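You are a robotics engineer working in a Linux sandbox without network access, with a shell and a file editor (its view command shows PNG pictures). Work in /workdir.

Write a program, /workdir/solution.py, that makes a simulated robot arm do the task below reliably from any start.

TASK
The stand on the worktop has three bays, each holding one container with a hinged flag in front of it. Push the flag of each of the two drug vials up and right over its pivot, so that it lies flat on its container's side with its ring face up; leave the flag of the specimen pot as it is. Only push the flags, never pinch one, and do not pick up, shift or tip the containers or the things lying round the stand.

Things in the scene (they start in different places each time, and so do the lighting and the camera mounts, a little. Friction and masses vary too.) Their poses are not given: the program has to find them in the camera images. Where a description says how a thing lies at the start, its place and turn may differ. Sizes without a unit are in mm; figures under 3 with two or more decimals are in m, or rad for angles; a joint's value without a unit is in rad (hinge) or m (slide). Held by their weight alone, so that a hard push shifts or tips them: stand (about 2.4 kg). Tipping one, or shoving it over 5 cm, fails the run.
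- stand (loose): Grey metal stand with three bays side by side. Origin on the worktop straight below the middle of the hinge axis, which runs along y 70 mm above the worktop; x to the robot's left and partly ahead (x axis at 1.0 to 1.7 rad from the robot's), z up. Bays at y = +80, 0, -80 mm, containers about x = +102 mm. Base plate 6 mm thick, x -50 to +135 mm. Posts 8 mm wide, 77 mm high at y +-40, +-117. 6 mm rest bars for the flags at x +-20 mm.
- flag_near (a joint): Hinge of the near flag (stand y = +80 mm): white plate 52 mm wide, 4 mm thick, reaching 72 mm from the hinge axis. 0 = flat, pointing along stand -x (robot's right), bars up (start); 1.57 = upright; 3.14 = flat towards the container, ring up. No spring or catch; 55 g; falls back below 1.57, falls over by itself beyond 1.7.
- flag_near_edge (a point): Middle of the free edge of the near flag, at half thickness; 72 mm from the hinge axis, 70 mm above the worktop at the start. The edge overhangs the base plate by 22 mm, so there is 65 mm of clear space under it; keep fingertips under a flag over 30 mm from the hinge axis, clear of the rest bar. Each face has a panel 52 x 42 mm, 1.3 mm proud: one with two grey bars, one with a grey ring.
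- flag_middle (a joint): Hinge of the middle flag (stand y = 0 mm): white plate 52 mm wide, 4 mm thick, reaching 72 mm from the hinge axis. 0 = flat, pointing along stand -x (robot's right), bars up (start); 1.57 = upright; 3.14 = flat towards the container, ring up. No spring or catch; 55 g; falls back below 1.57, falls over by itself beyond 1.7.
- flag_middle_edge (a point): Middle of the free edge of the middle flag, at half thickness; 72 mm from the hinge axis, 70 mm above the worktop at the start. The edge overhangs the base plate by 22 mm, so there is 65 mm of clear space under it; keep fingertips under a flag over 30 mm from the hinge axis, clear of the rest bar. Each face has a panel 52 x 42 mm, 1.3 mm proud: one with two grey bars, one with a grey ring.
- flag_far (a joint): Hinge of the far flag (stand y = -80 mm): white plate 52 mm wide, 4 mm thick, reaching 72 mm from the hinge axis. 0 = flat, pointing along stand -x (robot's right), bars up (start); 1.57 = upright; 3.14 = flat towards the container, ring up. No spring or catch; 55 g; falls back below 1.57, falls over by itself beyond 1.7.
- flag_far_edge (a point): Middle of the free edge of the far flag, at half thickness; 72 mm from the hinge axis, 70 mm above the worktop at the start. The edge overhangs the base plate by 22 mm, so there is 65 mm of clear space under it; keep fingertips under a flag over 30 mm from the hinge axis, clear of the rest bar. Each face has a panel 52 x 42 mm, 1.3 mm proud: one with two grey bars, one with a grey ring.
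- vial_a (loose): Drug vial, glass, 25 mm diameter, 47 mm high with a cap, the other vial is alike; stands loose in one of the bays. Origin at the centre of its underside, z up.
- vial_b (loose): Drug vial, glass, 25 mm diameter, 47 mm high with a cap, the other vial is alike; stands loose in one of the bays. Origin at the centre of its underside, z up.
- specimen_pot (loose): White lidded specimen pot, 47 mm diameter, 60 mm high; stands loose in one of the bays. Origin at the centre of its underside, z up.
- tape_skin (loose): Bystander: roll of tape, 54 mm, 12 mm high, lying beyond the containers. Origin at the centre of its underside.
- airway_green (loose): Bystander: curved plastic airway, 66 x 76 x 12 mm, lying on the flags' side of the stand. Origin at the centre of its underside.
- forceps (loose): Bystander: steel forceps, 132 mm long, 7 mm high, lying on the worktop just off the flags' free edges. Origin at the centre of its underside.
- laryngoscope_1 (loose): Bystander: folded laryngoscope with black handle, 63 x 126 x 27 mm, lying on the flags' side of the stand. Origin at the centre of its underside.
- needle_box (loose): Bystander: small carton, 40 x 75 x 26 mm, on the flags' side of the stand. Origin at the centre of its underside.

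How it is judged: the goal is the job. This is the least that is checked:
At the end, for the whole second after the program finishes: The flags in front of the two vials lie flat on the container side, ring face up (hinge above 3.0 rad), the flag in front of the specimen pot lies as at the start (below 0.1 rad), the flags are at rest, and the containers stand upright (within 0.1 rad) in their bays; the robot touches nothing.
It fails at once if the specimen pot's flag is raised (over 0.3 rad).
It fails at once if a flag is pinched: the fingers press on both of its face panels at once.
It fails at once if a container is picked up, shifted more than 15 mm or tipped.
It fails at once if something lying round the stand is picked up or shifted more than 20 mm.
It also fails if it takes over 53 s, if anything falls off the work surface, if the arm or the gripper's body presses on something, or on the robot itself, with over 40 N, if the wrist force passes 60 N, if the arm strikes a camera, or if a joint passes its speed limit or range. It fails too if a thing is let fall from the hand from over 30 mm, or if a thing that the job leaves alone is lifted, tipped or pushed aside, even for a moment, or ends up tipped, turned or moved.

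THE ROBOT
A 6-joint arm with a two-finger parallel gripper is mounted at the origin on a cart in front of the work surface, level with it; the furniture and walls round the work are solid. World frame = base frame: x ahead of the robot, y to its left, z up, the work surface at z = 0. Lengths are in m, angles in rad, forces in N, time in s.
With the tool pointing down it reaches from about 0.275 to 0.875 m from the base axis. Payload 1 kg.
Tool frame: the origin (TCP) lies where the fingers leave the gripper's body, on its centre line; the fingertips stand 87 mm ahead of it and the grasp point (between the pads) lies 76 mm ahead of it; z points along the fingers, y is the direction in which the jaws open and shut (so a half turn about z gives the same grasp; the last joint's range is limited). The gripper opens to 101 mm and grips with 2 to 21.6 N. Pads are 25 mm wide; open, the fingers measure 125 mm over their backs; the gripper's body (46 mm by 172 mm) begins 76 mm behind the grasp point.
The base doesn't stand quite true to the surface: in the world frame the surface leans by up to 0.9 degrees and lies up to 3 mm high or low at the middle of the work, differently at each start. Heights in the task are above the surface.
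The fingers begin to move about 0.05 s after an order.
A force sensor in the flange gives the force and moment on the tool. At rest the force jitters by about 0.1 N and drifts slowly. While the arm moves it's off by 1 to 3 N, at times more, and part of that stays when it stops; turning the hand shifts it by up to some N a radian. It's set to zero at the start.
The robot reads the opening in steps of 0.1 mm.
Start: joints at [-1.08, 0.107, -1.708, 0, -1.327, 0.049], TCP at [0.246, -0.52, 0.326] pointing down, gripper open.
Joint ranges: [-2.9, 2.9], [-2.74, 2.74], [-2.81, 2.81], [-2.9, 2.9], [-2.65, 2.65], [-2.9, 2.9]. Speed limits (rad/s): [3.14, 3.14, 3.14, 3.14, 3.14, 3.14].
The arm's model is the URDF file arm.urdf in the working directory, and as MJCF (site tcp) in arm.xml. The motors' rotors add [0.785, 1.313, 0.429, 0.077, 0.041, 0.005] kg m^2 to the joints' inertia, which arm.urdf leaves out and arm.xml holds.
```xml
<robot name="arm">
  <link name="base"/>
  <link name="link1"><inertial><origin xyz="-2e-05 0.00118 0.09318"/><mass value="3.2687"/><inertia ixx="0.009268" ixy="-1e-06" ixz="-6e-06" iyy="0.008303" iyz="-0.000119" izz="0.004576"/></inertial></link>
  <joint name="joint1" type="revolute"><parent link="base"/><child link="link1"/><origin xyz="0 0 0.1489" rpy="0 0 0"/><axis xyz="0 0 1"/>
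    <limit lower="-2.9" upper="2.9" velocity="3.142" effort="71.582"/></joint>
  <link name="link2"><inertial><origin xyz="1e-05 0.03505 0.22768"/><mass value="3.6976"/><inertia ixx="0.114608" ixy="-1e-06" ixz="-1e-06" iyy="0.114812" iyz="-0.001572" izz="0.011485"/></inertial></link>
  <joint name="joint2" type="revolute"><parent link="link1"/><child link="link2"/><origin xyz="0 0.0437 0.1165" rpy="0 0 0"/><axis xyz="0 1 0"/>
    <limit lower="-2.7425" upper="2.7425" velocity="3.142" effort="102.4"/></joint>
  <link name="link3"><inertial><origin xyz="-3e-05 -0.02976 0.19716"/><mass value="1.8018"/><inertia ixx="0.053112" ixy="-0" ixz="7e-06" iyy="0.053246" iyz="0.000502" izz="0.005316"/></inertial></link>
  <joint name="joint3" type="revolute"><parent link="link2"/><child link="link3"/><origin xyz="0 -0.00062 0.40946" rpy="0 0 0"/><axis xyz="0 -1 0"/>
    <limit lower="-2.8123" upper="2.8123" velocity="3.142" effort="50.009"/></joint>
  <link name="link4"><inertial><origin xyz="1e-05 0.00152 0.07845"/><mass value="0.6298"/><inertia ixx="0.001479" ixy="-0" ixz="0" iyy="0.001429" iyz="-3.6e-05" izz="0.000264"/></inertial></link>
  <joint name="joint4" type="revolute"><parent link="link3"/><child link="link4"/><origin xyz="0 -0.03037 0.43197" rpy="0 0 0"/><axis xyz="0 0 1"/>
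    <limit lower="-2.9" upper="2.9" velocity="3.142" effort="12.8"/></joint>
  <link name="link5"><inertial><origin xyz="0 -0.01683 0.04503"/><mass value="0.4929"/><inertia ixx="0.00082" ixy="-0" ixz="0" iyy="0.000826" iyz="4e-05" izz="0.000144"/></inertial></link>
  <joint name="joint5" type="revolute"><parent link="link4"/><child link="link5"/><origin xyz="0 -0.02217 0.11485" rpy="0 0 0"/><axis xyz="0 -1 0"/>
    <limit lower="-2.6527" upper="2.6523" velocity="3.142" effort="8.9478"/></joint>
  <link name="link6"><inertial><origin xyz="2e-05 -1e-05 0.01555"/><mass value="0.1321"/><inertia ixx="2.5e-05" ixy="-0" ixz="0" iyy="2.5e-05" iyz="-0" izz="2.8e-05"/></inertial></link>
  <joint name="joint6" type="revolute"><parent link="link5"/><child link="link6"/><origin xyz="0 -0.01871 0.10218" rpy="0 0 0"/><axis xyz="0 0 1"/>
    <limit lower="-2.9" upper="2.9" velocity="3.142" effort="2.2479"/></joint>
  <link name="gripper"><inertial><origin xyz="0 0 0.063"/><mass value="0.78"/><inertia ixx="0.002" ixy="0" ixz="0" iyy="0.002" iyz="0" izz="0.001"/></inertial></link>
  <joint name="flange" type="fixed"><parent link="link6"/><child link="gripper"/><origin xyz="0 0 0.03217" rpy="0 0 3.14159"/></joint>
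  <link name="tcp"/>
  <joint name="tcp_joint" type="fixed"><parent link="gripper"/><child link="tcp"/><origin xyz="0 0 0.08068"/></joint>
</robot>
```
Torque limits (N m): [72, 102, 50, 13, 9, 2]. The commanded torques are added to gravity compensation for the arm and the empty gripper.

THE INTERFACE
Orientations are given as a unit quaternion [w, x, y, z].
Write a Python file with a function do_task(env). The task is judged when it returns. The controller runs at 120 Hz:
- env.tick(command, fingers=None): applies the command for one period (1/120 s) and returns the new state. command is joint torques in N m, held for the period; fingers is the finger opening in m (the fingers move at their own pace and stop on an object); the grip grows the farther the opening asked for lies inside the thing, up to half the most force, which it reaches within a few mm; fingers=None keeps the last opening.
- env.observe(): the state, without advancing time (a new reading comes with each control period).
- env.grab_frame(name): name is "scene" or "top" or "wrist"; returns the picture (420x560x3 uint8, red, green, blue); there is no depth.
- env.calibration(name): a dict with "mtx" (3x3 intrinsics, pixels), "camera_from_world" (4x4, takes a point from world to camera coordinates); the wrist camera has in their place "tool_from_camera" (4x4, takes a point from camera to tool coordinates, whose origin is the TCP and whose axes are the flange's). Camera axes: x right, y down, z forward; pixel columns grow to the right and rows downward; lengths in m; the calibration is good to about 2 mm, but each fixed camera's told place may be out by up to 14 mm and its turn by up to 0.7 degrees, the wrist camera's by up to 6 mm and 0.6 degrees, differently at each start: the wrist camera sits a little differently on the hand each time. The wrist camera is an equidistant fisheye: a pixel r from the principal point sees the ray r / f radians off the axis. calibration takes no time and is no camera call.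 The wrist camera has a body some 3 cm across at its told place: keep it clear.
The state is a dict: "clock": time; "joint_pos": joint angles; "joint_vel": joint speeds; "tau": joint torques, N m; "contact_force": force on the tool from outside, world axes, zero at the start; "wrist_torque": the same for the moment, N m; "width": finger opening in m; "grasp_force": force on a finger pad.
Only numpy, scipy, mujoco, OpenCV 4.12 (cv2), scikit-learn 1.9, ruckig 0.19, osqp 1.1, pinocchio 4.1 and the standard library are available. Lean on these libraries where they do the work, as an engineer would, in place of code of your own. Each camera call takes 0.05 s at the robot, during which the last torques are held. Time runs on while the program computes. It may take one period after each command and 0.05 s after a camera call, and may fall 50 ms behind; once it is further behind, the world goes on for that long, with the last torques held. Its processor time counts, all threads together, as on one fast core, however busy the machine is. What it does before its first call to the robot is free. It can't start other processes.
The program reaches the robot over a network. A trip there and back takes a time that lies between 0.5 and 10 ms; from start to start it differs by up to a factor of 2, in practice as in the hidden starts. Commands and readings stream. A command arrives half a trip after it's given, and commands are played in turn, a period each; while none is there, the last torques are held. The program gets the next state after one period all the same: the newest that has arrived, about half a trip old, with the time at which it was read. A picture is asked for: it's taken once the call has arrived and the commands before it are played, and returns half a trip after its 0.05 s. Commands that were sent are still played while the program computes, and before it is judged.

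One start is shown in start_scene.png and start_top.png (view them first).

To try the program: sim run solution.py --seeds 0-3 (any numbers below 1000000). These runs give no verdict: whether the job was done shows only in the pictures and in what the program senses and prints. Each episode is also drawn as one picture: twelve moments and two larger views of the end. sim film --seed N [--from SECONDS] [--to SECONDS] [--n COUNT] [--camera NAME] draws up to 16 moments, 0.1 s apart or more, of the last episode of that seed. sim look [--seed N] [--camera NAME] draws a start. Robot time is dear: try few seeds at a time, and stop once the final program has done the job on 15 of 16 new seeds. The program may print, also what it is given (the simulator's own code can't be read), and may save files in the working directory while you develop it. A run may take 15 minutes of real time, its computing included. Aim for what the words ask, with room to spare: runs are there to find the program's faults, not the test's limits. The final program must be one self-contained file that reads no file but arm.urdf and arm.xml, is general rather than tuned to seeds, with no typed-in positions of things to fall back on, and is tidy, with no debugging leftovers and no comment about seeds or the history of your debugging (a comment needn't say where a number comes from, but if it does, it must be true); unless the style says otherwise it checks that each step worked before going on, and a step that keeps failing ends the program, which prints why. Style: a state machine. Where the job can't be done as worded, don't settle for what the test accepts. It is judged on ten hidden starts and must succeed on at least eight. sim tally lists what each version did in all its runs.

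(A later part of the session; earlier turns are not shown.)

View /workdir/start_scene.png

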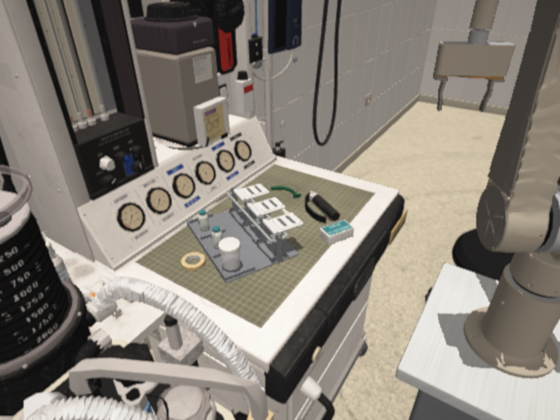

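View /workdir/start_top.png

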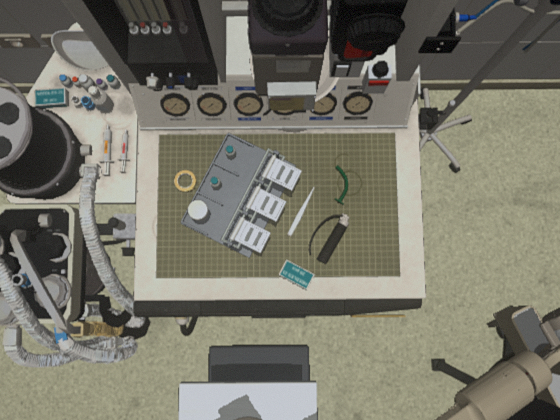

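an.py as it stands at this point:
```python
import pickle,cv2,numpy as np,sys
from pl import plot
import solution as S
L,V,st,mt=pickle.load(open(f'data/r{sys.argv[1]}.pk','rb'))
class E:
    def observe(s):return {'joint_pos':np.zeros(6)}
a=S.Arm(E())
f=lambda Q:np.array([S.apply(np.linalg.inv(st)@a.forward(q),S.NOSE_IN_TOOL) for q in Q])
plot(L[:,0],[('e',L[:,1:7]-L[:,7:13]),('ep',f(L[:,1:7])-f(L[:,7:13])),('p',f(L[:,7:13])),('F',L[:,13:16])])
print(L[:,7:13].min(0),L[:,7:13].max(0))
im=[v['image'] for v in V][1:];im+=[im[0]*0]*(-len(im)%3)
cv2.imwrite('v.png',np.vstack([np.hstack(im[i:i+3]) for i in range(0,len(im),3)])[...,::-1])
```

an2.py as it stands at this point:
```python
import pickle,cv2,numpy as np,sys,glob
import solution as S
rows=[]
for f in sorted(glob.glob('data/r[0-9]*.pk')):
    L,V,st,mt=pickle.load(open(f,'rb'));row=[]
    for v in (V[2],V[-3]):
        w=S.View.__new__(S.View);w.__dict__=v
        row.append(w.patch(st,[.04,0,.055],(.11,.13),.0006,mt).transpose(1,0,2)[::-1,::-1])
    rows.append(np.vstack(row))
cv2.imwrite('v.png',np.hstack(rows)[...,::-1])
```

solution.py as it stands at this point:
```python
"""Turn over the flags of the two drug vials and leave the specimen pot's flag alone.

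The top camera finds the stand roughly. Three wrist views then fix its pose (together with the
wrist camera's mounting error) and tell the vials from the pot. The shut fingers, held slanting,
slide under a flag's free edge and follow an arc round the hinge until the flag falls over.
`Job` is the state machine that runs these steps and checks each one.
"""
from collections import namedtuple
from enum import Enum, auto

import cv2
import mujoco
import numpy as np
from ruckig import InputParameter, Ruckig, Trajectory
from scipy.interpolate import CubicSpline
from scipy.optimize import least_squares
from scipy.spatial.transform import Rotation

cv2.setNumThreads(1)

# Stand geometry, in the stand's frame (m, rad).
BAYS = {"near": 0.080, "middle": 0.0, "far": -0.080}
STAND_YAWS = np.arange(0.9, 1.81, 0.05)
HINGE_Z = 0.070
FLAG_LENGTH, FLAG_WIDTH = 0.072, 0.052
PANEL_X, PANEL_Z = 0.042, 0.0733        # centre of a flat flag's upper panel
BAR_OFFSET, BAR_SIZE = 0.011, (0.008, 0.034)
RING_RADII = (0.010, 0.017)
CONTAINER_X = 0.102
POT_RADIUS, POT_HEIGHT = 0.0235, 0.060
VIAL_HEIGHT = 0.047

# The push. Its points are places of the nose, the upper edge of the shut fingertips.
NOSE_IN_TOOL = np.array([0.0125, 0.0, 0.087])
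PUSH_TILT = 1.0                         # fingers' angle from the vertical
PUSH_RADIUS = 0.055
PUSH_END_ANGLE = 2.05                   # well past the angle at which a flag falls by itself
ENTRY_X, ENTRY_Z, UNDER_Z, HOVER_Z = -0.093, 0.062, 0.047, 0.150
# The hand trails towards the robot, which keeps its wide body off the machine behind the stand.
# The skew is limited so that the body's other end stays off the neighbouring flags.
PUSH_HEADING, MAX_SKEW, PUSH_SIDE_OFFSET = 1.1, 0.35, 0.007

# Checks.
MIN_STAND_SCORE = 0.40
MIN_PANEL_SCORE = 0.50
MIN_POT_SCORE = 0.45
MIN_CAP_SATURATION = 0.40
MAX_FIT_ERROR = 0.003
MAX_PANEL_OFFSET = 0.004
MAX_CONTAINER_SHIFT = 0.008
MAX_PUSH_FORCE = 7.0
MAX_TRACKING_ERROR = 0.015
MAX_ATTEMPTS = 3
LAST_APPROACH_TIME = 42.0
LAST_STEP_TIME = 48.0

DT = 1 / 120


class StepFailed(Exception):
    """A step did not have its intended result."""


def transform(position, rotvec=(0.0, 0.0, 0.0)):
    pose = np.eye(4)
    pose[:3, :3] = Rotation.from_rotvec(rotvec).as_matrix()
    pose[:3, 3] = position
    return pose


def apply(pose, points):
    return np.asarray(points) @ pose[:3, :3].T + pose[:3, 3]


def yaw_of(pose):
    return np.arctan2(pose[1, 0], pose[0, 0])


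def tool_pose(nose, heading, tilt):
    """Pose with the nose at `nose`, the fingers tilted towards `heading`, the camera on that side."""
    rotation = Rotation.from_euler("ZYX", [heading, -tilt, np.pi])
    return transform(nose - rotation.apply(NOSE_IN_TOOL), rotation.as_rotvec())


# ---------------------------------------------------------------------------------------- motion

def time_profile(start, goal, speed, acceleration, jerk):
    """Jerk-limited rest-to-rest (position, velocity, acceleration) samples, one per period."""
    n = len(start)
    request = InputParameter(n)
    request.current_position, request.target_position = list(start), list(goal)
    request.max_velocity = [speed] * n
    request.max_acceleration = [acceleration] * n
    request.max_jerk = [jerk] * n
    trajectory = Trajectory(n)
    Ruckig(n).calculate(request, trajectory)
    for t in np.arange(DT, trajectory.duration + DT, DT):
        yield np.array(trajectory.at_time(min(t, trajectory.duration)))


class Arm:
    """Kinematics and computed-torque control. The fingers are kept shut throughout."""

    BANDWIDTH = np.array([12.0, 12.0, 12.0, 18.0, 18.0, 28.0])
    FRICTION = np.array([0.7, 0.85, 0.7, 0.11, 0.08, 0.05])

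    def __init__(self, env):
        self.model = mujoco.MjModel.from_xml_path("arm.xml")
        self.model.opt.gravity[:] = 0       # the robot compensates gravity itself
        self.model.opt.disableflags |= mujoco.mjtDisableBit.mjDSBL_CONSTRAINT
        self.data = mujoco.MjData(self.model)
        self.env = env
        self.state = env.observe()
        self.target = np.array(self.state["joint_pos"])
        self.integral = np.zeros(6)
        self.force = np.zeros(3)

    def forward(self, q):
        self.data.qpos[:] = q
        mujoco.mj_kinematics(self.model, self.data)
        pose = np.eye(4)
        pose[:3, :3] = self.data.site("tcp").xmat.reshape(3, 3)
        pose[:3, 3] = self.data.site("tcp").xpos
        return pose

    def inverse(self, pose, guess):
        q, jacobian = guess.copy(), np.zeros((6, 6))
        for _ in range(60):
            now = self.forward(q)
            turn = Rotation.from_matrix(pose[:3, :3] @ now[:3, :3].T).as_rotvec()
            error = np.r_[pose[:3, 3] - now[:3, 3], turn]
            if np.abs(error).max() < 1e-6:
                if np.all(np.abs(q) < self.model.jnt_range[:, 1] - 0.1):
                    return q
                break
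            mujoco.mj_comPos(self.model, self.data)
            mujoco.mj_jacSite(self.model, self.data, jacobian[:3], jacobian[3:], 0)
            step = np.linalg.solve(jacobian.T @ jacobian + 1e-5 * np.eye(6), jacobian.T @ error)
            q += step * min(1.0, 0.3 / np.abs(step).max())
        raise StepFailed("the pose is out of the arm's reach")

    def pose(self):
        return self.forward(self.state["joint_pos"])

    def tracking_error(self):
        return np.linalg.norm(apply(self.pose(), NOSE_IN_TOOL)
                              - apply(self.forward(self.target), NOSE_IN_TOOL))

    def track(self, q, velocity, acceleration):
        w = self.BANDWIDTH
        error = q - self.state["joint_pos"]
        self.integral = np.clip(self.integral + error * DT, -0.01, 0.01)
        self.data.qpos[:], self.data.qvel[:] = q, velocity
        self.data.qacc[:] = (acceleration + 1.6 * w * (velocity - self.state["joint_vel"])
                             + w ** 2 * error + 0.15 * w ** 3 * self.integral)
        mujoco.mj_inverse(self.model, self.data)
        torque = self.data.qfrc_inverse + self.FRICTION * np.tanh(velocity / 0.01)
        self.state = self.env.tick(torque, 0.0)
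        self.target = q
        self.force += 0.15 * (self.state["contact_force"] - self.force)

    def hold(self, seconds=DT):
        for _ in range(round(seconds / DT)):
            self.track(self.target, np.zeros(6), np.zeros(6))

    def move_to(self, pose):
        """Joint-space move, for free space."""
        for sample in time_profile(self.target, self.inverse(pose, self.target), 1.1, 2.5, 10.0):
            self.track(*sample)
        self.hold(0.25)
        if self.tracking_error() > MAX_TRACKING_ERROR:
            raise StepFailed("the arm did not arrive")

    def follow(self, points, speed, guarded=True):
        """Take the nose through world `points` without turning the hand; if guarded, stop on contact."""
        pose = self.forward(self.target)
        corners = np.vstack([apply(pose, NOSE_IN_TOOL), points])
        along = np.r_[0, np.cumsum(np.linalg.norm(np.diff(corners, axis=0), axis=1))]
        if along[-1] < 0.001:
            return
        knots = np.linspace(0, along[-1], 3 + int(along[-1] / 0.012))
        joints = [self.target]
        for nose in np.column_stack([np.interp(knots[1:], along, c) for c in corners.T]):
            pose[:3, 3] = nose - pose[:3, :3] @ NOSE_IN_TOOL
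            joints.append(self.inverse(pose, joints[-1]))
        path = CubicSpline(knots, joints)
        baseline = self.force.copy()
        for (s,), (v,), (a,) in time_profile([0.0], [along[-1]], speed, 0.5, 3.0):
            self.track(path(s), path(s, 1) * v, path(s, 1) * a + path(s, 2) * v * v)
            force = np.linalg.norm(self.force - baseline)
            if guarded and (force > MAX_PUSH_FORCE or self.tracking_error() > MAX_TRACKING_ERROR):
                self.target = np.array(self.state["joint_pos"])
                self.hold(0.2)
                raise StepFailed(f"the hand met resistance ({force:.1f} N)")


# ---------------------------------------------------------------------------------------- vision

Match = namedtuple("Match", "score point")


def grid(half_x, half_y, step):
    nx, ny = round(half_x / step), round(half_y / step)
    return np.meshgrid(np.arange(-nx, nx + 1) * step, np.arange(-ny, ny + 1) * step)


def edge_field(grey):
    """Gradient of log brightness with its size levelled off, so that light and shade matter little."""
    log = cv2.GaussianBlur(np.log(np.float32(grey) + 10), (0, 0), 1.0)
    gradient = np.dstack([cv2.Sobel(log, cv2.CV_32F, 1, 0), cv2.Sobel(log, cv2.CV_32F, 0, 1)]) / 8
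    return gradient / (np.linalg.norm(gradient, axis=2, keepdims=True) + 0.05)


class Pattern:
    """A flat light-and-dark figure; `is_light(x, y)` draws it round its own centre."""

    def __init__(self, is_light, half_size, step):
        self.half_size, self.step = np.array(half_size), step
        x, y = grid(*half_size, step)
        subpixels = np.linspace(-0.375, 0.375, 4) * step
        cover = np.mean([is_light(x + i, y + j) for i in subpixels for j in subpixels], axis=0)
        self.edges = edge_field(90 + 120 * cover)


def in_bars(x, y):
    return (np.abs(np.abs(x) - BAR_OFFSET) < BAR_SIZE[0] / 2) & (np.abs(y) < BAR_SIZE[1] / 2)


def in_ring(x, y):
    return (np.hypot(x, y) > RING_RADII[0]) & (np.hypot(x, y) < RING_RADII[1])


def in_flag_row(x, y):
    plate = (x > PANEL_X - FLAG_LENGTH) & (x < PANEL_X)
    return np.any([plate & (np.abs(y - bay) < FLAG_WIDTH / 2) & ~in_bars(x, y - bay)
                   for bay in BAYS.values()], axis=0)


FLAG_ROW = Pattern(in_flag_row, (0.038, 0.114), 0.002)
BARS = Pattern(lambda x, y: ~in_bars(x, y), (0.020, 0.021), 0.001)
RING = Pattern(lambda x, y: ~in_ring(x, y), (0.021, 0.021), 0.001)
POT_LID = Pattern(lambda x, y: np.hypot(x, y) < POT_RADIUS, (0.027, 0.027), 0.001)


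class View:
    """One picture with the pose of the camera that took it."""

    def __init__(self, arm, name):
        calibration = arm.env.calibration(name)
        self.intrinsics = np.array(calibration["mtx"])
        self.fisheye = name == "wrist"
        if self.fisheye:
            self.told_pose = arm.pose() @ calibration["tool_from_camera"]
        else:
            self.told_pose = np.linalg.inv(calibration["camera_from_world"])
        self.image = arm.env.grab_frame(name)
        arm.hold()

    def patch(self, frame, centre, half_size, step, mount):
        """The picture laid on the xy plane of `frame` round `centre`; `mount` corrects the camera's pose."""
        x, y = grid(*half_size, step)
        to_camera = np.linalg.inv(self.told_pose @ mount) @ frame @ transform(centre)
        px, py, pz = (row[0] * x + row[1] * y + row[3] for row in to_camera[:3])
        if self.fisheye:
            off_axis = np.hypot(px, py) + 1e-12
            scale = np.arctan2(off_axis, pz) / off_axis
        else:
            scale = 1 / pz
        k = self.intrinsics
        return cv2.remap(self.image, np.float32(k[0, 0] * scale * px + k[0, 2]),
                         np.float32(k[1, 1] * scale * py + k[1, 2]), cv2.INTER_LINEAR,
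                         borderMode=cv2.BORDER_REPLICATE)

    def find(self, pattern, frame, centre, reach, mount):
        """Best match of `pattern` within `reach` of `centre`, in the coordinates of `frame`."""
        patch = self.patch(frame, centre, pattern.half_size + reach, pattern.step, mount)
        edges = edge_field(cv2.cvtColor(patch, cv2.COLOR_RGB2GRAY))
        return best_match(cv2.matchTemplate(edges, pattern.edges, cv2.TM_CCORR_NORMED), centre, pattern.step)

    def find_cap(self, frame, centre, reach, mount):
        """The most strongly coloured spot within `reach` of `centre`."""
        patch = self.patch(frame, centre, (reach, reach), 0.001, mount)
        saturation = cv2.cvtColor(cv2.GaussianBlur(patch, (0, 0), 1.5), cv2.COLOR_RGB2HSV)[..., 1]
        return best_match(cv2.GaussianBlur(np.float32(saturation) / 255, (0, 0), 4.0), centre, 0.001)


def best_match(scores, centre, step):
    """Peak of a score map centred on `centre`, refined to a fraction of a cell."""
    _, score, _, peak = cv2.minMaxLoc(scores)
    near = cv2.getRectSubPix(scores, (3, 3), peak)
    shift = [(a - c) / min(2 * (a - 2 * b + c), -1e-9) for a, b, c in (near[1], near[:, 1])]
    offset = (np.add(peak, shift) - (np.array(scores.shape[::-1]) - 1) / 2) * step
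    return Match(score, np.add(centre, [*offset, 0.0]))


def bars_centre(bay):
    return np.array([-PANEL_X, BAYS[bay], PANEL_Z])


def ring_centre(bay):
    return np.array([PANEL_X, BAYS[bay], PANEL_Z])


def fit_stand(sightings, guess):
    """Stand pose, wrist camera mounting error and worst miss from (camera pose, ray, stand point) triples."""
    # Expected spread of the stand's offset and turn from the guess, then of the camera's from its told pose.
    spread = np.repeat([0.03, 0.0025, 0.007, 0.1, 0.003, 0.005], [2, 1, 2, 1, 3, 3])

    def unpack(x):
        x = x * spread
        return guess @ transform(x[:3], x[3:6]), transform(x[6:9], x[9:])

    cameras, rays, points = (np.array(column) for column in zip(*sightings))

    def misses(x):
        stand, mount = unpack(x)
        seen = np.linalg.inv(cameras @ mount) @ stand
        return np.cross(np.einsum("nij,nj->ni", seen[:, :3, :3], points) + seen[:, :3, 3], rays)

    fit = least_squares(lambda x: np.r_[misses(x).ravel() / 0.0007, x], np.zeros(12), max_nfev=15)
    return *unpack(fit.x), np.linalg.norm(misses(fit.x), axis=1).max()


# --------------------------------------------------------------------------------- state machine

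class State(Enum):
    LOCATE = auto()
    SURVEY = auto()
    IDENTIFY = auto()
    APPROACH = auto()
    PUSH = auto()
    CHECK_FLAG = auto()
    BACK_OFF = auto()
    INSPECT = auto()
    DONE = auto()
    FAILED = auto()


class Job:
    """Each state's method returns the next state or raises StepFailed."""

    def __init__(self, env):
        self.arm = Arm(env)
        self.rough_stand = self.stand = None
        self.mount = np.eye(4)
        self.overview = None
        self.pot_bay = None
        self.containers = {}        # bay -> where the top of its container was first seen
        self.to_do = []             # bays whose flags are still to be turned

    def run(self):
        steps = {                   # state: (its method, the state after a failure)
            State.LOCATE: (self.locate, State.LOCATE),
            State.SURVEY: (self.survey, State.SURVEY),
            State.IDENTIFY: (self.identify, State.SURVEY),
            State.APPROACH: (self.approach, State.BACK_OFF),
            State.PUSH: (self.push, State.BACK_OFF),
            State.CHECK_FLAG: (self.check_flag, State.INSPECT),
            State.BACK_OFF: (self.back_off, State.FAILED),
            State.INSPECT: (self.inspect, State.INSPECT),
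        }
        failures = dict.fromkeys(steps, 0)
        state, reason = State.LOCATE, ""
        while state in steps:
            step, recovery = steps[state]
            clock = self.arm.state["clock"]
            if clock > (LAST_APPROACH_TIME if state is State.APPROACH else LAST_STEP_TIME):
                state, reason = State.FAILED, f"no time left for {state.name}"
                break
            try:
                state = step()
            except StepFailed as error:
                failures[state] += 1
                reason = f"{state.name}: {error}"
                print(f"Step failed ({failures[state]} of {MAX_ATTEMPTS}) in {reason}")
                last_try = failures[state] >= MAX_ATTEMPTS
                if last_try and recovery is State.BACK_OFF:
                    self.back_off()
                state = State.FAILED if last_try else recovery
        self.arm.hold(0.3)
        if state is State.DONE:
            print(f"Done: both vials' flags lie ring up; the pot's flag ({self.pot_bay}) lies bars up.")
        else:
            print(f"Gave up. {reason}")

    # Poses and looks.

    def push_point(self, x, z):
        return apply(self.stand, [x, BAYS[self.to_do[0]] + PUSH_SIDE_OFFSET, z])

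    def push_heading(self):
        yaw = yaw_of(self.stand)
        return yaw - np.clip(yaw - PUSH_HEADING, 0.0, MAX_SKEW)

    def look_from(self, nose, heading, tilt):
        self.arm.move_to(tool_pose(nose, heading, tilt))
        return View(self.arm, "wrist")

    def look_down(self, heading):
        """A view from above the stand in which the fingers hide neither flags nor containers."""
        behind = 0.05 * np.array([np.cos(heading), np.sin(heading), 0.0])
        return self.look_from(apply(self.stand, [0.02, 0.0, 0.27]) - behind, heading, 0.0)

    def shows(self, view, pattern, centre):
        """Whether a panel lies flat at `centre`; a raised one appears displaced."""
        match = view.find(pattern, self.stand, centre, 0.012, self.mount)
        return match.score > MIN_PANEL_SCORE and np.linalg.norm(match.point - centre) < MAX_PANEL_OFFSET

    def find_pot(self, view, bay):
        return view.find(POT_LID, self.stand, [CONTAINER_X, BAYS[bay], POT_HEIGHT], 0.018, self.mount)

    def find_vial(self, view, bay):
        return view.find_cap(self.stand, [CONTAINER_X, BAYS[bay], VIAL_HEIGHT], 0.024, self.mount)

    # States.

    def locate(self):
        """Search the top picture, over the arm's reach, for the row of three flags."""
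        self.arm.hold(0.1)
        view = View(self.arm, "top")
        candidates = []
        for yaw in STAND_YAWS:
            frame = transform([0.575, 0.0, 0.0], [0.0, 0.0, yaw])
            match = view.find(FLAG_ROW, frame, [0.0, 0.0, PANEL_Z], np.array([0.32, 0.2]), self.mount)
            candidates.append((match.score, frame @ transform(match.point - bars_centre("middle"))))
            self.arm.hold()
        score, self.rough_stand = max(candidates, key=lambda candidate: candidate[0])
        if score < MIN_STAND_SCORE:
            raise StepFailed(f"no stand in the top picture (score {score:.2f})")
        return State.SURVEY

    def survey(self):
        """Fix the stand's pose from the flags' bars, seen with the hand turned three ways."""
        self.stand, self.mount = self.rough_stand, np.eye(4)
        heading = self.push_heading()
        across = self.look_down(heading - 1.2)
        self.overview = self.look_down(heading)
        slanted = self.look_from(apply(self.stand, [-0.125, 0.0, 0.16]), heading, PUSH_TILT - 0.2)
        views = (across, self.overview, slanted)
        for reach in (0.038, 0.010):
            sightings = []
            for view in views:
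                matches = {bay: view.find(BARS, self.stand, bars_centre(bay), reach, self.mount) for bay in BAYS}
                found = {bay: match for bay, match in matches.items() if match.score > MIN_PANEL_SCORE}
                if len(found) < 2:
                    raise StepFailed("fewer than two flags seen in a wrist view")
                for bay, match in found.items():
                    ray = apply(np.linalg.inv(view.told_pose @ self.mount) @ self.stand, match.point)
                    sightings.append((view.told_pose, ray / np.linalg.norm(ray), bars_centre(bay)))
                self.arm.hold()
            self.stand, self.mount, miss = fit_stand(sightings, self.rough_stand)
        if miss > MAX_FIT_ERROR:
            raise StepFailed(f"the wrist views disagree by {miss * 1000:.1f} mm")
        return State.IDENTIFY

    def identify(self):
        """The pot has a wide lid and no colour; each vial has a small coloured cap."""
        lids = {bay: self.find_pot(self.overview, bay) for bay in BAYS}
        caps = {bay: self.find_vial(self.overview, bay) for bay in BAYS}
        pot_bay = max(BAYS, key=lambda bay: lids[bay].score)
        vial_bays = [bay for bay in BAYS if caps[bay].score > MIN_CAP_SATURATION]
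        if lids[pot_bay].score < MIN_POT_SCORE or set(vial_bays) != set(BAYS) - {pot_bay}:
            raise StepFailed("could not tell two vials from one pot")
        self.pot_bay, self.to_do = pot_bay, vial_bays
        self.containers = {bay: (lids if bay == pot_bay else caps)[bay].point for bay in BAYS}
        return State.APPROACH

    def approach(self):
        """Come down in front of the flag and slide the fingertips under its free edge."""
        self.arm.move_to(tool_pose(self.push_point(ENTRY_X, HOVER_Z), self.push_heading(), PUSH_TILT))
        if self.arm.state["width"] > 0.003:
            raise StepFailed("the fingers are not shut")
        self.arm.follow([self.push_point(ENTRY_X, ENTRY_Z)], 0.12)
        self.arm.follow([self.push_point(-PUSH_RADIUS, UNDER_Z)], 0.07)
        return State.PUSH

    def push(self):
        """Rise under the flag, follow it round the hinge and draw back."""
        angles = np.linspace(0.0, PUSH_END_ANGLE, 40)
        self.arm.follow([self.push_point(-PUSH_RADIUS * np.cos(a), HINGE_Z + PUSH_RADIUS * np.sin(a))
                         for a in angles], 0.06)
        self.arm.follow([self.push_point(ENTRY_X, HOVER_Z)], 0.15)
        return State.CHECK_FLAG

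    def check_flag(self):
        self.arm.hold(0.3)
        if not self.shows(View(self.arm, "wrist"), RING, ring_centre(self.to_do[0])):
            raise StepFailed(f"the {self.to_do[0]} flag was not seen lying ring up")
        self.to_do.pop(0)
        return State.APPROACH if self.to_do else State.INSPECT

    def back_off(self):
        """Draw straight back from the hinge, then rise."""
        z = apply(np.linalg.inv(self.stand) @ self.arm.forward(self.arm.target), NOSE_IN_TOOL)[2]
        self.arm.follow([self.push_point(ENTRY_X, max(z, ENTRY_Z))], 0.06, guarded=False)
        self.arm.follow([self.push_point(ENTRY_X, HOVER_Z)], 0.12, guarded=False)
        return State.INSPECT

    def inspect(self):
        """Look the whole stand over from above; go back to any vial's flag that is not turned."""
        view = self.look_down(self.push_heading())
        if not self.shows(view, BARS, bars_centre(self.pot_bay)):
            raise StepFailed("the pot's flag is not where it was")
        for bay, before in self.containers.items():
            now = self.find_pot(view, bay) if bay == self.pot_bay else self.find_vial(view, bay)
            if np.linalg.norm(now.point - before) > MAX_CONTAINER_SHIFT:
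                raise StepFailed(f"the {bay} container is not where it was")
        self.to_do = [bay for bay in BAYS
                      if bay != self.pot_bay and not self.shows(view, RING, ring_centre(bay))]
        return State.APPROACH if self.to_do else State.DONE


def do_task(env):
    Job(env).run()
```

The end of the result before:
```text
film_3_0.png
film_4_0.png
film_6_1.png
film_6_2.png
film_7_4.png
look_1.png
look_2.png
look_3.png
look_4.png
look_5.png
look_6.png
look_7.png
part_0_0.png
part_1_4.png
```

```bash
cd /workdir; python - <<'E'
s=open('solution.py').read()
a=s.index('        """The most strongly coloured'); b=s.index('def best_match')
s=s[:a]+'''        """The spot within `reach` of `centre` that is most teal compared with the grey round it."""
        patch = self.patch(frame, centre, (reach, reach), 0.001, mount)
        red, green, blue = cv2.split(np.log(np.float32(patch) + 5))
        teal = (green + blue) / 2 - red
        return best_match(cv2.GaussianBlur(teal - np.median(teal), (0, 0), 4.0), centre, 0.001)


'''+s[b:]
s=s.replace('MIN_CAP_SATURATION = 0.40','MIN_CAP_SCORE = 0.25').replace('MIN_CAP_SATURATION','MIN_CAP_SCORE').replace('MIN_POT_SCORE = 0.45','MIN_POT_SCORE = 0.33')
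s=s.replace('PANEL_X, PANEL_Z = 0.042','PANEL_X, PANEL_Z = 0.041').replace('MIN_STAND_SCORE = 0.40','MIN_STAND_SCORE = 0.50')
s=s.replace('''    def look_down(self, heading):
        """A view from above the stand in which the fingers hide neither flags nor containers."""
        behind = 0.05 *''','''    def look_down(self, turn=0.0):
        """A view from above, `turn` off the stand's x axis, with the fingers clear of the flags."""
        heading = yaw_of(self.stand) + turn
        behind = 0.04 *''')
s=s.replace('''        heading = self.push_heading()
        across = self.look_down(heading - 1.2)
        self.overview = self.look_down(heading)
        slanted = self.look_from(apply(self.stand, [-0.125, 0.0, 0.16]), heading, PUSH_TILT - 0.2)''','''        across = self.look_down(-1.2)
        self.overview = self.look_down()
        slanted = self.look_from(apply(self.stand, [-0.125, 0.0, 0.16]), self.push_heading(), 0.8)''')
s=s.replace('self.look_down(self.push_heading())','self.look_down()').replace('[0.02, 0.0, 0.27]','[0.02, 0.0, 0.29]').replace('small coloured cap','small teal cap')
open('solution.py','w').write(s)
E
cat > an3.py <<'E'
import pickle,cv2,numpy as np,sys,glob
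import solution as S
for f in sorted(glob.glob('data/r[0-9]*.pk')):
    L,V,st,mt=pickle.load(open(f,'rb'))
    for v in (V[2],V[-3]):
        w=S.View.__new__(S.View);w.__dict__=v
        print(f,[(round(m.score,2),(m.point*1e3).round(1)[:2].tolist()) for m in [w.find_cap(st,[.102,y,.047],.024,mt) for y in S.BAYS.values()]])
E
python an3.py
```

View /workdir/pics/part_1_4.png

```text
data/r42287.pk [(0.08, [126.5, 55.9]), (0.68, [101.2, 0.9]), (0.71, [102.2, -80.6])]
data/r42287.pk [(0.07, [120.6, 55.5]), (0.69, [101.3, 0.5]), (0.71, [102.3, -80.7])]
data/r46302.pk [(0.5, [100.7, 79.6]), (0.51, [101.7, -2.9]), (0.07, [77.5, -104.5])]
data/r46302.pk [(0.42, [101.3, 81.2]), (0.5, [102.3, -2.7]), (0.08, [77.5, -104.5])]
data/r47228.pk [(0.71, [105.4, 84.7]), (0.08, [77.5, -24.5]), (0.71, [105.0, -84.5])]
data/r47228.pk [(0.72, [107.2, 84.8]), (0.09, [77.5, -22.3]), (0.71, [105.5, -84.6])]
data/r47724.pk [(0.71, [101.8, 80.4]), (0.64, [103.1, 0.3]), (0.0, [100.0, -90.7])]
data/r47724.pk [(0.72, [101.5, 80.5]), (0.64, [103.0, 0.5]), (0.0, [77.5, -104.5])]
```

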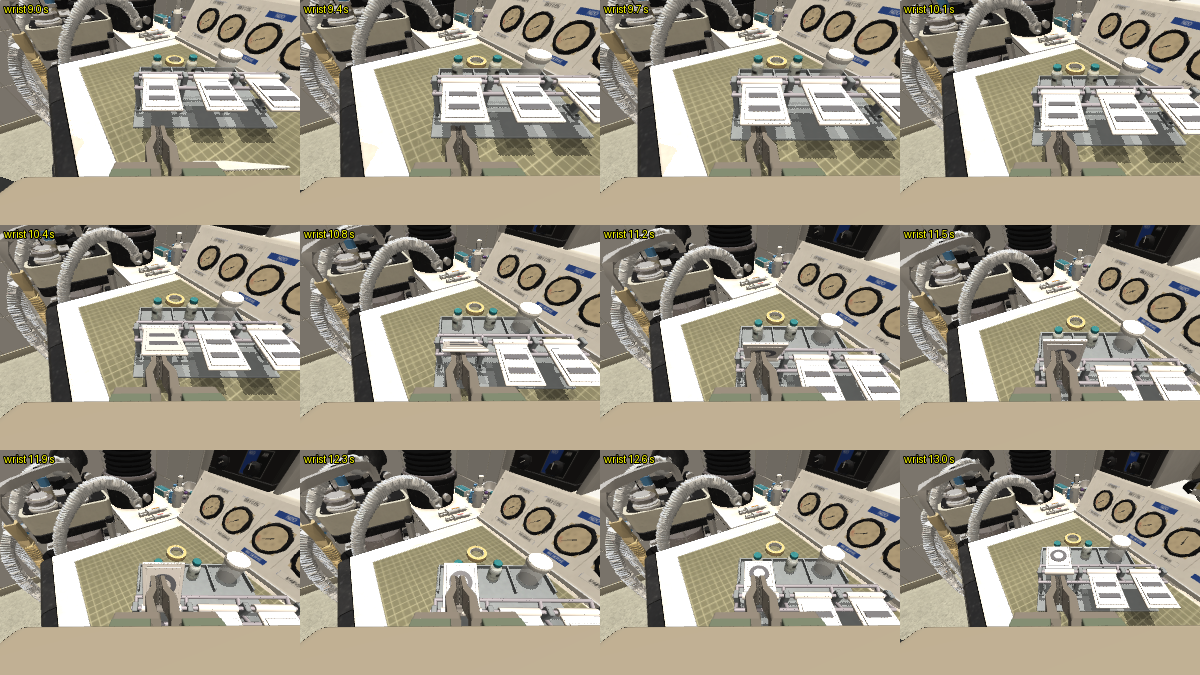

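```bash
cd /workdir; python - <<'E'
s=open('solution.py').read()
a=s.index('        failures = dict.fromkeys'); b=s.index('        self.arm.hold(0.3)\n        if state is State.DONE')
s=s[:a]+'''        failures = dict.fromkeys(steps, 0)
        state, reason = State.LOCATE, ""
        while state in steps:
            step, recovery = steps[state]
            deadline = LAST_APPROACH_TIME if state is State.APPROACH else LAST_STEP_TIME
            if state is not State.BACK_OFF and max(failures.values()) >= MAX_ATTEMPTS:
                state = State.FAILED
            elif self.arm.state["clock"] > deadline:
                state, reason = State.FAILED, f"{state.name}: no time left"
            else:
                try:
                    state = step()
                except StepFailed as error:
                    failures[state] += 1
                    reason = f"{state.name}: {error}"
                    print(f"Step failed ({failures[state]} of {MAX_ATTEMPTS}). {reason}")
                    state = recovery
'''+s[b:]
s=s.replace('LAST_APPROACH_TIME = 42.0','LAST_APPROACH_TIME = 39.0').replace('LAST_STEP_TIME = 48.0','LAST_STEP_TIME = 49.0')
s=s.replace('MAX_ATTEMPTS = 3\n','MAX_ATTEMPTS = 3\n')
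open('solution.py','w').write(s)
E
cat > fault.py <<'E'

_p=Job.push;_n=[0]
def _push(s):
    global PUSH_END_ANGLE,MAX_PUSH_FORCE
    _n[0]+=1
    PUSH_END_ANGLE=0.9 if _n[0]==2 else 2.05
    MAX_PUSH_FORCE=0.5 if _n[0]==1 else 7.0
    try:return _p(s)
    finally:MAX_PUSH_FORCE=7.0
Job.push=_push
E
cat solution.py tail.py fault.py > devf.py; cat solution.py tail.py > dev.py; sim run devf.py --seeds 3
```

```text
seed 3: ran (24.54 s, 0.05 s of it while the program computed)
  peaks (forces smoothed over 0.04 s; joint_speed as a share of its limit): {'wrist_N': 1.78, 'joint_speed': 0.36}
  printed:
    0.4 locate  0.16 0.16 0.18 0.25 0.31 0.35 0.29 0.37 0.37 0.58 0.81 0.69 0.45 0.40 0.33 0.36 0.37 0.29 0.21
    6.2 survey stand [ 0.562  -0.0664 -0.0015] yaw 1.406 rough [ 0.001 -0.011] mount [-0.  -1.6  1.8] [-0.05  0.14  0.11] bars 0.93(10.9,3.6) bars 0.89(11.2,4.3) bars 0.90(11.9,3.6) bars 0.82(9.8,4.3) bars 0.95(9.9,3.7) bars 0.93(10.3,3.4) bars 0.92(6.9,3.7) bars 0.91(8.3,4.1) bars 0.90(9.7,3.8) bars 0.94(0.1,-0.2) bars 0.89(-0.1,0.4) bars 0.91(0.1,-0.2) bars 0.81(0.4,0.6) bars 0.95(-0.0,-0.0) bars 0.93(-0.1,-0.1) bars 0.91(-0.6,-0.2) bars 0.92(-0.2,-0.1) bars 0.89(0.3,-0.4)
    6.2 identify  pot 0.62(-0.5,-0.3) pot 0.13(-7.6,-8.2) pot 0.16(-7.8,1.6) cap 0.05(24.5,-24.1) cap 0.71(2.4,-2.4) cap 0.70(1.6,-1.6)
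    9.3 approach dF 1.4 
    9.7 push dF 1.0 
    Step failed (1 of 3). PUSH: the hand met resistance (0.5 N)
    11.8 back_off  
    13.7 inspect  bars 0.50(0.5,-0.5)
    Step failed (1 of 3). INSPECT: the pot's flag is not where it was
    14.0 inspect  bars 0.50(0.4,-0.3)
    Step failed (2 of 3). INSPECT: the pot's flag is not where it was
    14.3 inspect  bars 0.50(0.4,-0.2) pot 0.61(-0.7,-0.4) cap 0.71(2.2,-2.5) cap 0.70(1.3,-1.7) ring 0.21(-2.7,9.1) ring 0.08(-3.7,0.9)
    18.1 approach dF 1.6 
    20.6 push dF 2.0 
    20.9 check_flag  ring 0.24(4.7,-8.0)
    Step failed (1 of 3). CHECK_FLAG: the middle flag was not seen lying ring up
    22.8 inspect  bars 0.49(0.5,-0.3)
    Step failed (3 of 3). INSPECT: the pot's flag is not where it was
    Gave up. INSPECT: the pot's flag is not where it was
    file 61491
seed 3 drawn, picture: /workdir/pics/film_8_3.png
1 run
```

```bash
cd /workdir; python an.py 61491
```

View /workdir/v.png

```text
[-1.07988491 -0.05421428 -1.90150287 -0.00376407 -1.43103038 -2.36715385] [-0.07722921  0.52583021 -1.65620006  1.03175937 -1.28986847  0.04901877]
```

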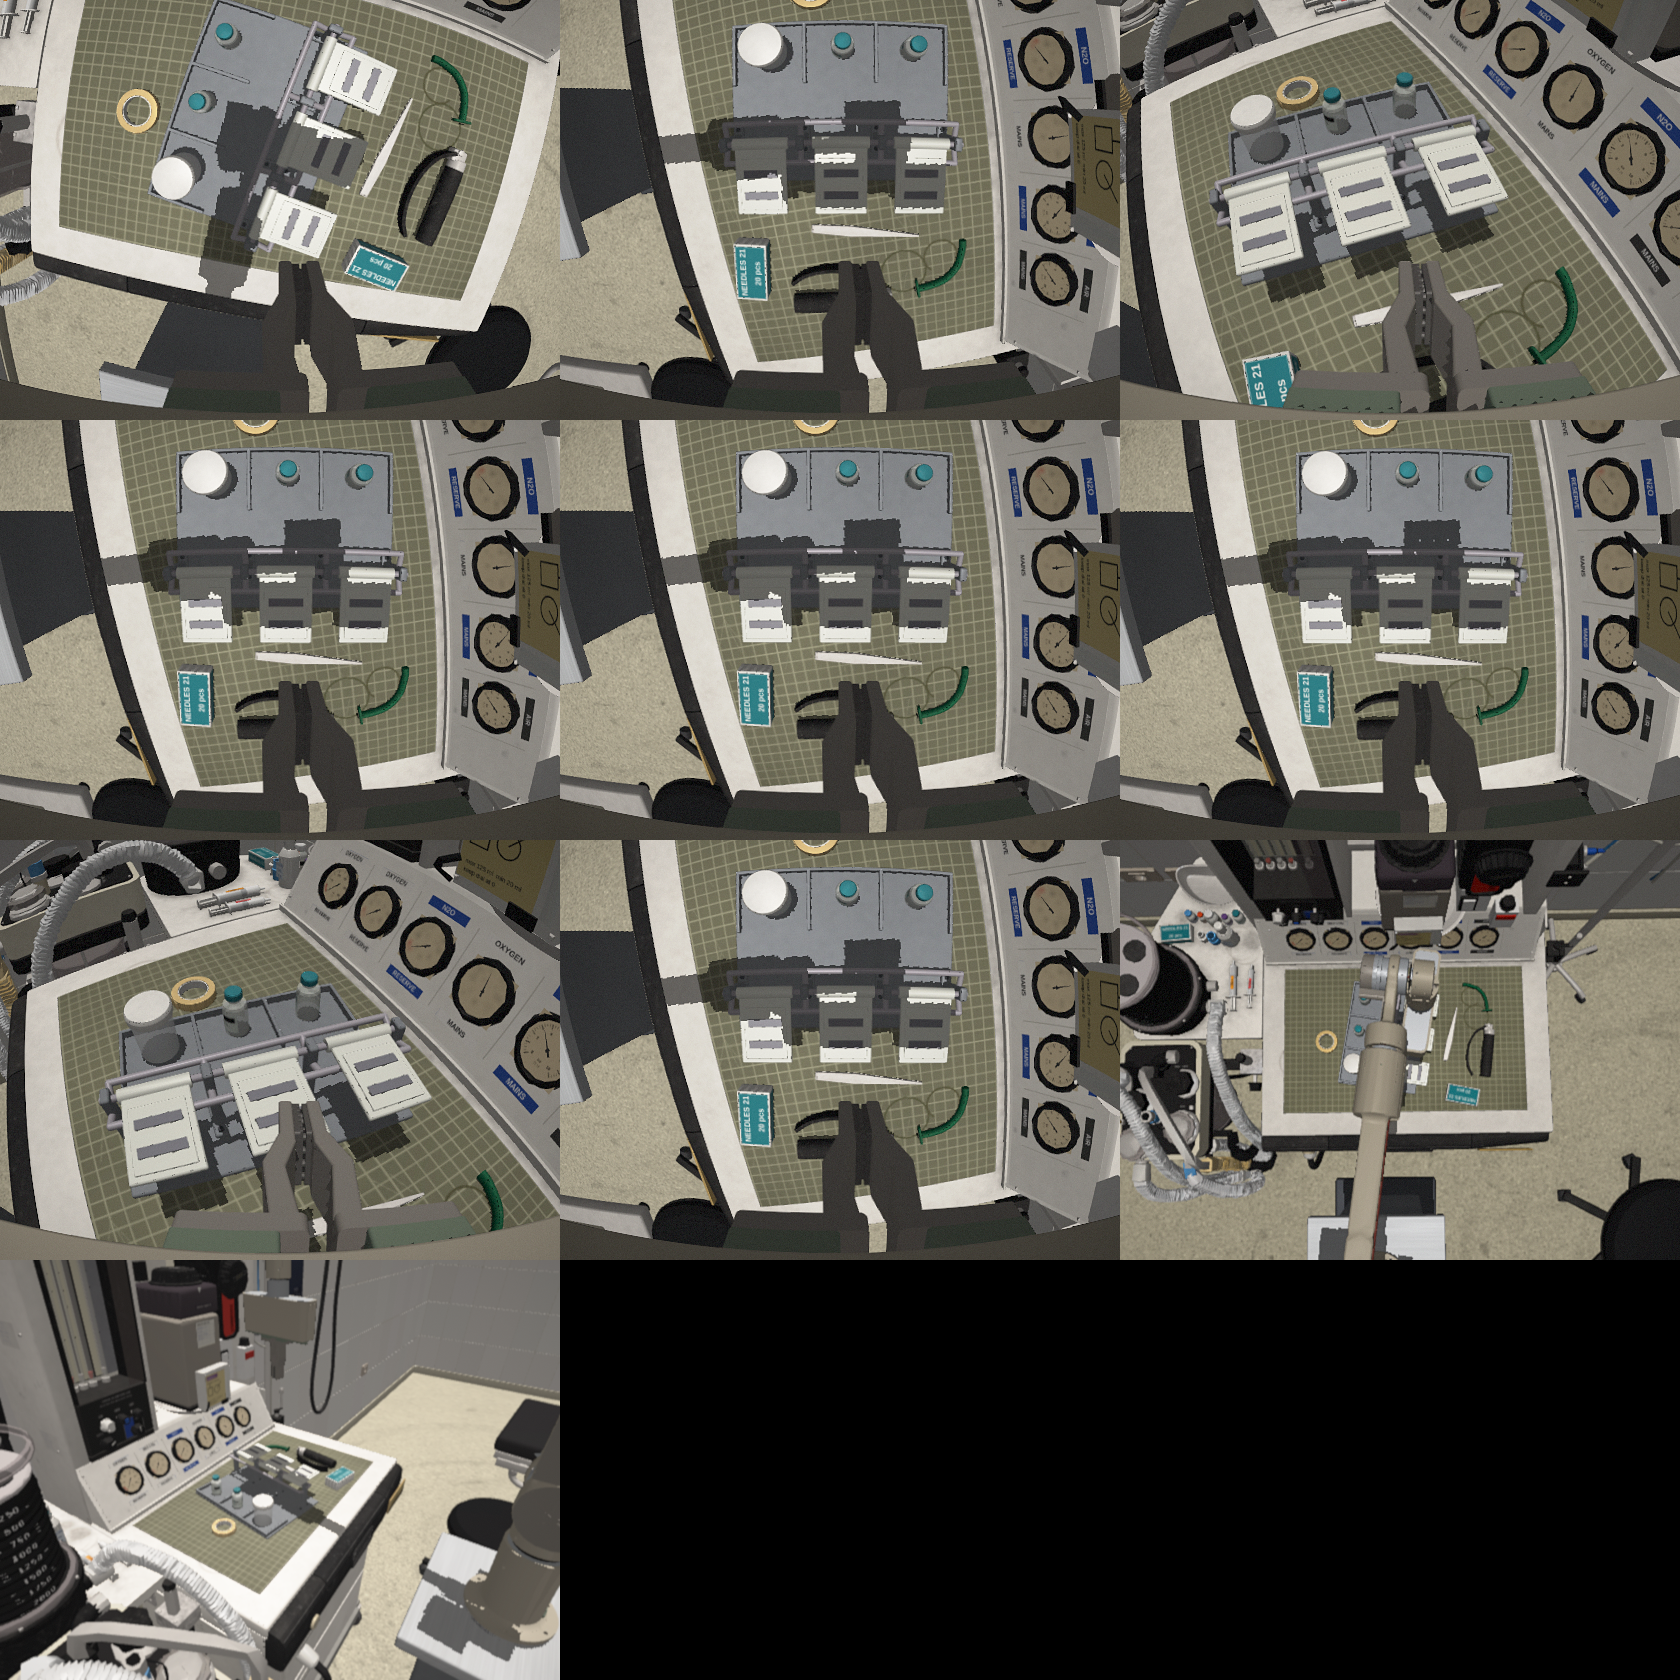

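```bash
cd /workdir; python - <<'E'
s=open('solution.py').read()
a=s.index('        across = self.look_down(-1.2)'); b=s.index('        if miss > MAX_FIT_ERROR')
s=s[:a]+'''        turn = -0.3 * self.failures[State.SURVEY] - 0.3 * self.failures[State.IDENTIFY]
        turn = max(turn, SECOND_LOOK_TURN)      # a retry looks from elsewhere, which moves the shadows
        across = self.look_down(turn - 1.2)
        self.overview = self.look_down(turn)
        slanted = self.look_from(apply(self.stand, [-0.125, 0.0, 0.16]), self.push_heading() + turn / 3, 0.8)
        sightings = [s for view in (across, self.overview, slanted) for s in self.sight_flags(view)]
        self.stand, self.mount, miss = fit_stand(sightings, self.rough_stand)
'''+s[b:]
s=s.replace('''        turn = -0.3 * self.failures[State.SURVEY] - 0.3 * self.failures[State.IDENTIFY]
        turn = max(turn, SECOND_LOOK_TURN)      # a retry looks from elsewhere, which moves the shadows
''','''        turn = next(self.survey_turns)
''')
s=s.replace('''        self.overview = None
''','''        self.survey_turns = cycle(LOOK_TURNS)
        self.overview = None
''').replace('from enum import Enum, auto\n','from enum import Enum, auto\nfrom itertools import cycle\n')
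s=s.replace('# Checks.\n','# Checks.\nLOOK_TURNS = (0.0, -0.6, -0.3)          # a repeated look turns the hand, which moves its shadow\n')
s=s.replace('MIN_PANEL_SCORE = 0.50','MIN_PANEL_SCORE = 0.40')
s=s.replace('''    # States.
''','''    def container_stands(self, view, bay):
        if bay == self.pot_bay:
            match, least = self.find_pot(view, bay), MIN_POT_SCORE
        else:
            match, least = self.find_vial(view, bay), MIN_CAP_SCORE
        return match.score > least and np.linalg.norm(match.point - self.containers[bay]) < MAX_CONTAINER_SHIFT

    def flag_is_right(self, view, bay):
        if bay == self.pot_bay:
            return self.shows(view, BARS, bars_centre(bay))
        return self.shows(view, RING, ring_centre(bay))

    def sight_flags(self, view):
        """Find the row of flags, then each flag's bars within it, as sightings for `fit_stand`."""
        row = view.find(FLAG_ROW, self.stand, bars_centre("middle"), 0.044, self.mount)
        to_camera = np.linalg.inv(view.told_pose @ self.mount) @ self.stand
        sightings = []
        for bay, y in BAYS.items():
            bars = view.find(BARS, self.stand, row.point + [0.0, y, 0.0], 0.008, self.mount)
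            if bars.score > MIN_PANEL_SCORE:
                ray = apply(to_camera, bars.point)
                sightings.append((view.told_pose, ray / np.linalg.norm(ray), bars_centre(bay)))
        self.arm.hold()
        if len(sightings) < 2:
            raise StepFailed("fewer than two flags seen in a wrist view")
        return sightings

    # States.
''')
a=s.index('        view = self.look_down()\n'); b=s.index('        return State.APPROACH if self.to_do else State.DONE')
s=s[:a]+'''        flags, containers = list(BAYS), list(BAYS)      # those not yet seen to be right
        for turn in LOOK_TURNS[:2]:
            view = self.look_down(turn)
            flags = [bay for bay in flags if not self.flag_is_right(view, bay)]
            containers = [bay for bay in containers if not self.container_stands(view, bay)]
            if not flags and not containers:
                break
        if containers:
            raise StepFailed(f"the {containers[0]} container was not seen where it stood")
        if self.pot_bay in flags:
            raise StepFailed("the pot's flag was not seen lying as at the start")
        self.to_do = flags
'''+s[b:]
s=s.replace('(self.inspect, State.INSPECT)','(self.inspect, State.FAILED)').replace('def look_down(self, turn=0.0)','def look_down(self, turn)')
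s=s.replace('if not self.shows(View(self.arm, "wrist"), RING, ring_centre(self.to_do[0])):','if not self.flag_is_right(View(self.arm, "wrist"), self.to_do[0]):')
s=s.replace('''print(f"Step failed ({failures[state]} of {MAX_ATTEMPTS}). {reason}")''','''print(f"Step failed. {reason}")''')
open('solution.py','w').write(s)
E
cat > an4.py <<'E'
import pickle,numpy as np,glob
import solution as S
class E:
    def observe(s):return {'joint_pos':np.zeros(6)}
rng=np.random.default_rng(0)
for f in sorted(glob.glob('data/r[0-9]*.pk')):
    L,V,st,mt=pickle.load(open(f,'rb'));vs=[]
    for v in V[1:4]:
        w=S.View.__new__(S.View);w.__dict__=v;vs.append(w)
    o=[]
    for k in range(15):
        j=S.Job(E());j.arm.hold=lambda:0
        j.stand=S.transform(np.r_[st[:2,3]+rng.uniform(-.025,.025,2),0],[0,0,S.yaw_of(st)+rng.uniform(-.045,.045)])
        si=[s for v in vs for s in j.sight_flags(v)];a,m,miss=S.fit_stand(si,j.stand)
        o.append(np.r_[len(si),miss*1e3,(np.linalg.inv(st)@a)[:3,3]*1e3])
    o=np.array(o);print(f,o.min(0).round(1),o.max(0).round(1))
E
python an4.py; cat solution.py tail.py fault.py > devf.py; cat solution.py tail.py > dev.py; sim run devf.py --seeds 3
```

```text
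data/r42287.pk [ 9.   0.2 -1.1 -0.  -0. ] [ 9.   0.3 -0.9  0.   0. ]
data/r46302.pk [ 9.   0.4 -1.2 -0.  -0.1] [ 9.   0.4 -1.1 -0.  -0. ]
data/r47228.pk [ 9.   0.4 -1.1 -0.  -0. ] [ 9.   0.4 -1.   0.   0. ]
data/r47724.pk [ 9.   0.3 -1.  -0.  -0. ] [ 9.   0.3 -1.   0.   0. ]
data/r61491.pk [ 9.   0.6 -0.  -0.1 -0. ] [9.  0.7 0.1 0.  0. ]
seed 3: ran (44.93 s, 0.05 s of it while the program computed)
  peaks (forces smoothed over 0.04 s; joint_speed as a share of its limit): {'wrist_N': 1.81, 'joint_speed': 0.36}
  printed:
    0.4 locate  0.16 0.16 0.18 0.25 0.31 0.35 0.29 0.37 0.37 0.58 0.81 0.69 0.45 0.40 0.33 0.36 0.37 0.29 0.21
    6.2 survey stand [ 0.562  -0.0664 -0.0015] yaw 1.406 rough [ 0.001 -0.011] mount [-0.  -1.6  1.8] [-0.04  0.13  0.11] 0.65 bars 0.93(-0.6,-0.3) bars 0.88(-0.3,0.4) bars 0.89(0.4,-0.3) 0.68 bars 0.81(-0.2,0.5) bars 0.95(-0.2,-0.1) bars 0.93(0.3,-0.4) 0.76 bars 0.91(-1.3,-0.5) bars 0.92(0.1,-0.1) bars 0.88(1.5,-0.4)
    6.2 identify  pot 0.62(-0.5,-0.3) pot 0.13(-7.6,-8.2) pot 0.16(-7.8,1.6) cap 0.05(24.5,-24.1) cap 0.71(2.4,-2.4) cap 0.70(1.6,-1.6)
    9.3 approach dF 1.5 
    9.6 push dF 1.1 
    Step failed. PUSH: the hand met resistance (0.5 N)
    11.7 back_off  
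    15.2 inspect  bars 0.50(0.5,-0.4) ring 0.22(-2.8,8.7) ring 0.09(-3.8,1.5) pot 0.61(-0.7,-0.3) cap 0.71(2.2,-2.5) cap 0.70(1.5,-1.7) ring 0.34(0.3,8.9) ring 0.13(12.5,10.5)
    19.4 approach dF 2.2 
    21.8 push dF 2.1 
    22.1 check_flag  ring 0.23(4.7,-8.0)
    Step failed. CHECK_FLAG: the middle flag was not seen lying ring up
    25.6 inspect  bars 0.50(0.5,-0.3) ring 0.23(-2.8,8.6) ring 0.09(-3.9,0.8) pot 0.61(-0.7,-0.3) cap 0.71(2.2,-2.4) cap 0.70(1.4,-1.6) ring 0.33(0.1,8.8) ring 0.11(-3.7,9.2)
    29.8 approach dF 2.1 
    33.6 push dF 2.0 
    34.0 check_flag  ring 0.92(0.7,-0.1)
    37.1 approach dF 2.2 
    40.9 push dF 2.2 
    41.3 check_flag  ring 0.90(1.5,-0.2)
    43.2 inspect  bars 0.51(0.4,-0.0) ring 0.68(-0.3,0.4) ring 0.87(0.0,-0.5) pot 0.61(-0.7,-0.3) cap 0.71(2.2,-2.4) cap 0.70(1.4,-1.7)
    Done: both vials' flags lie ring up; the pot's flag (near) lies bars up.
    file 61491
seed 3 drawn, picture: /workdir/pics/film_9_3.png
1 run
```

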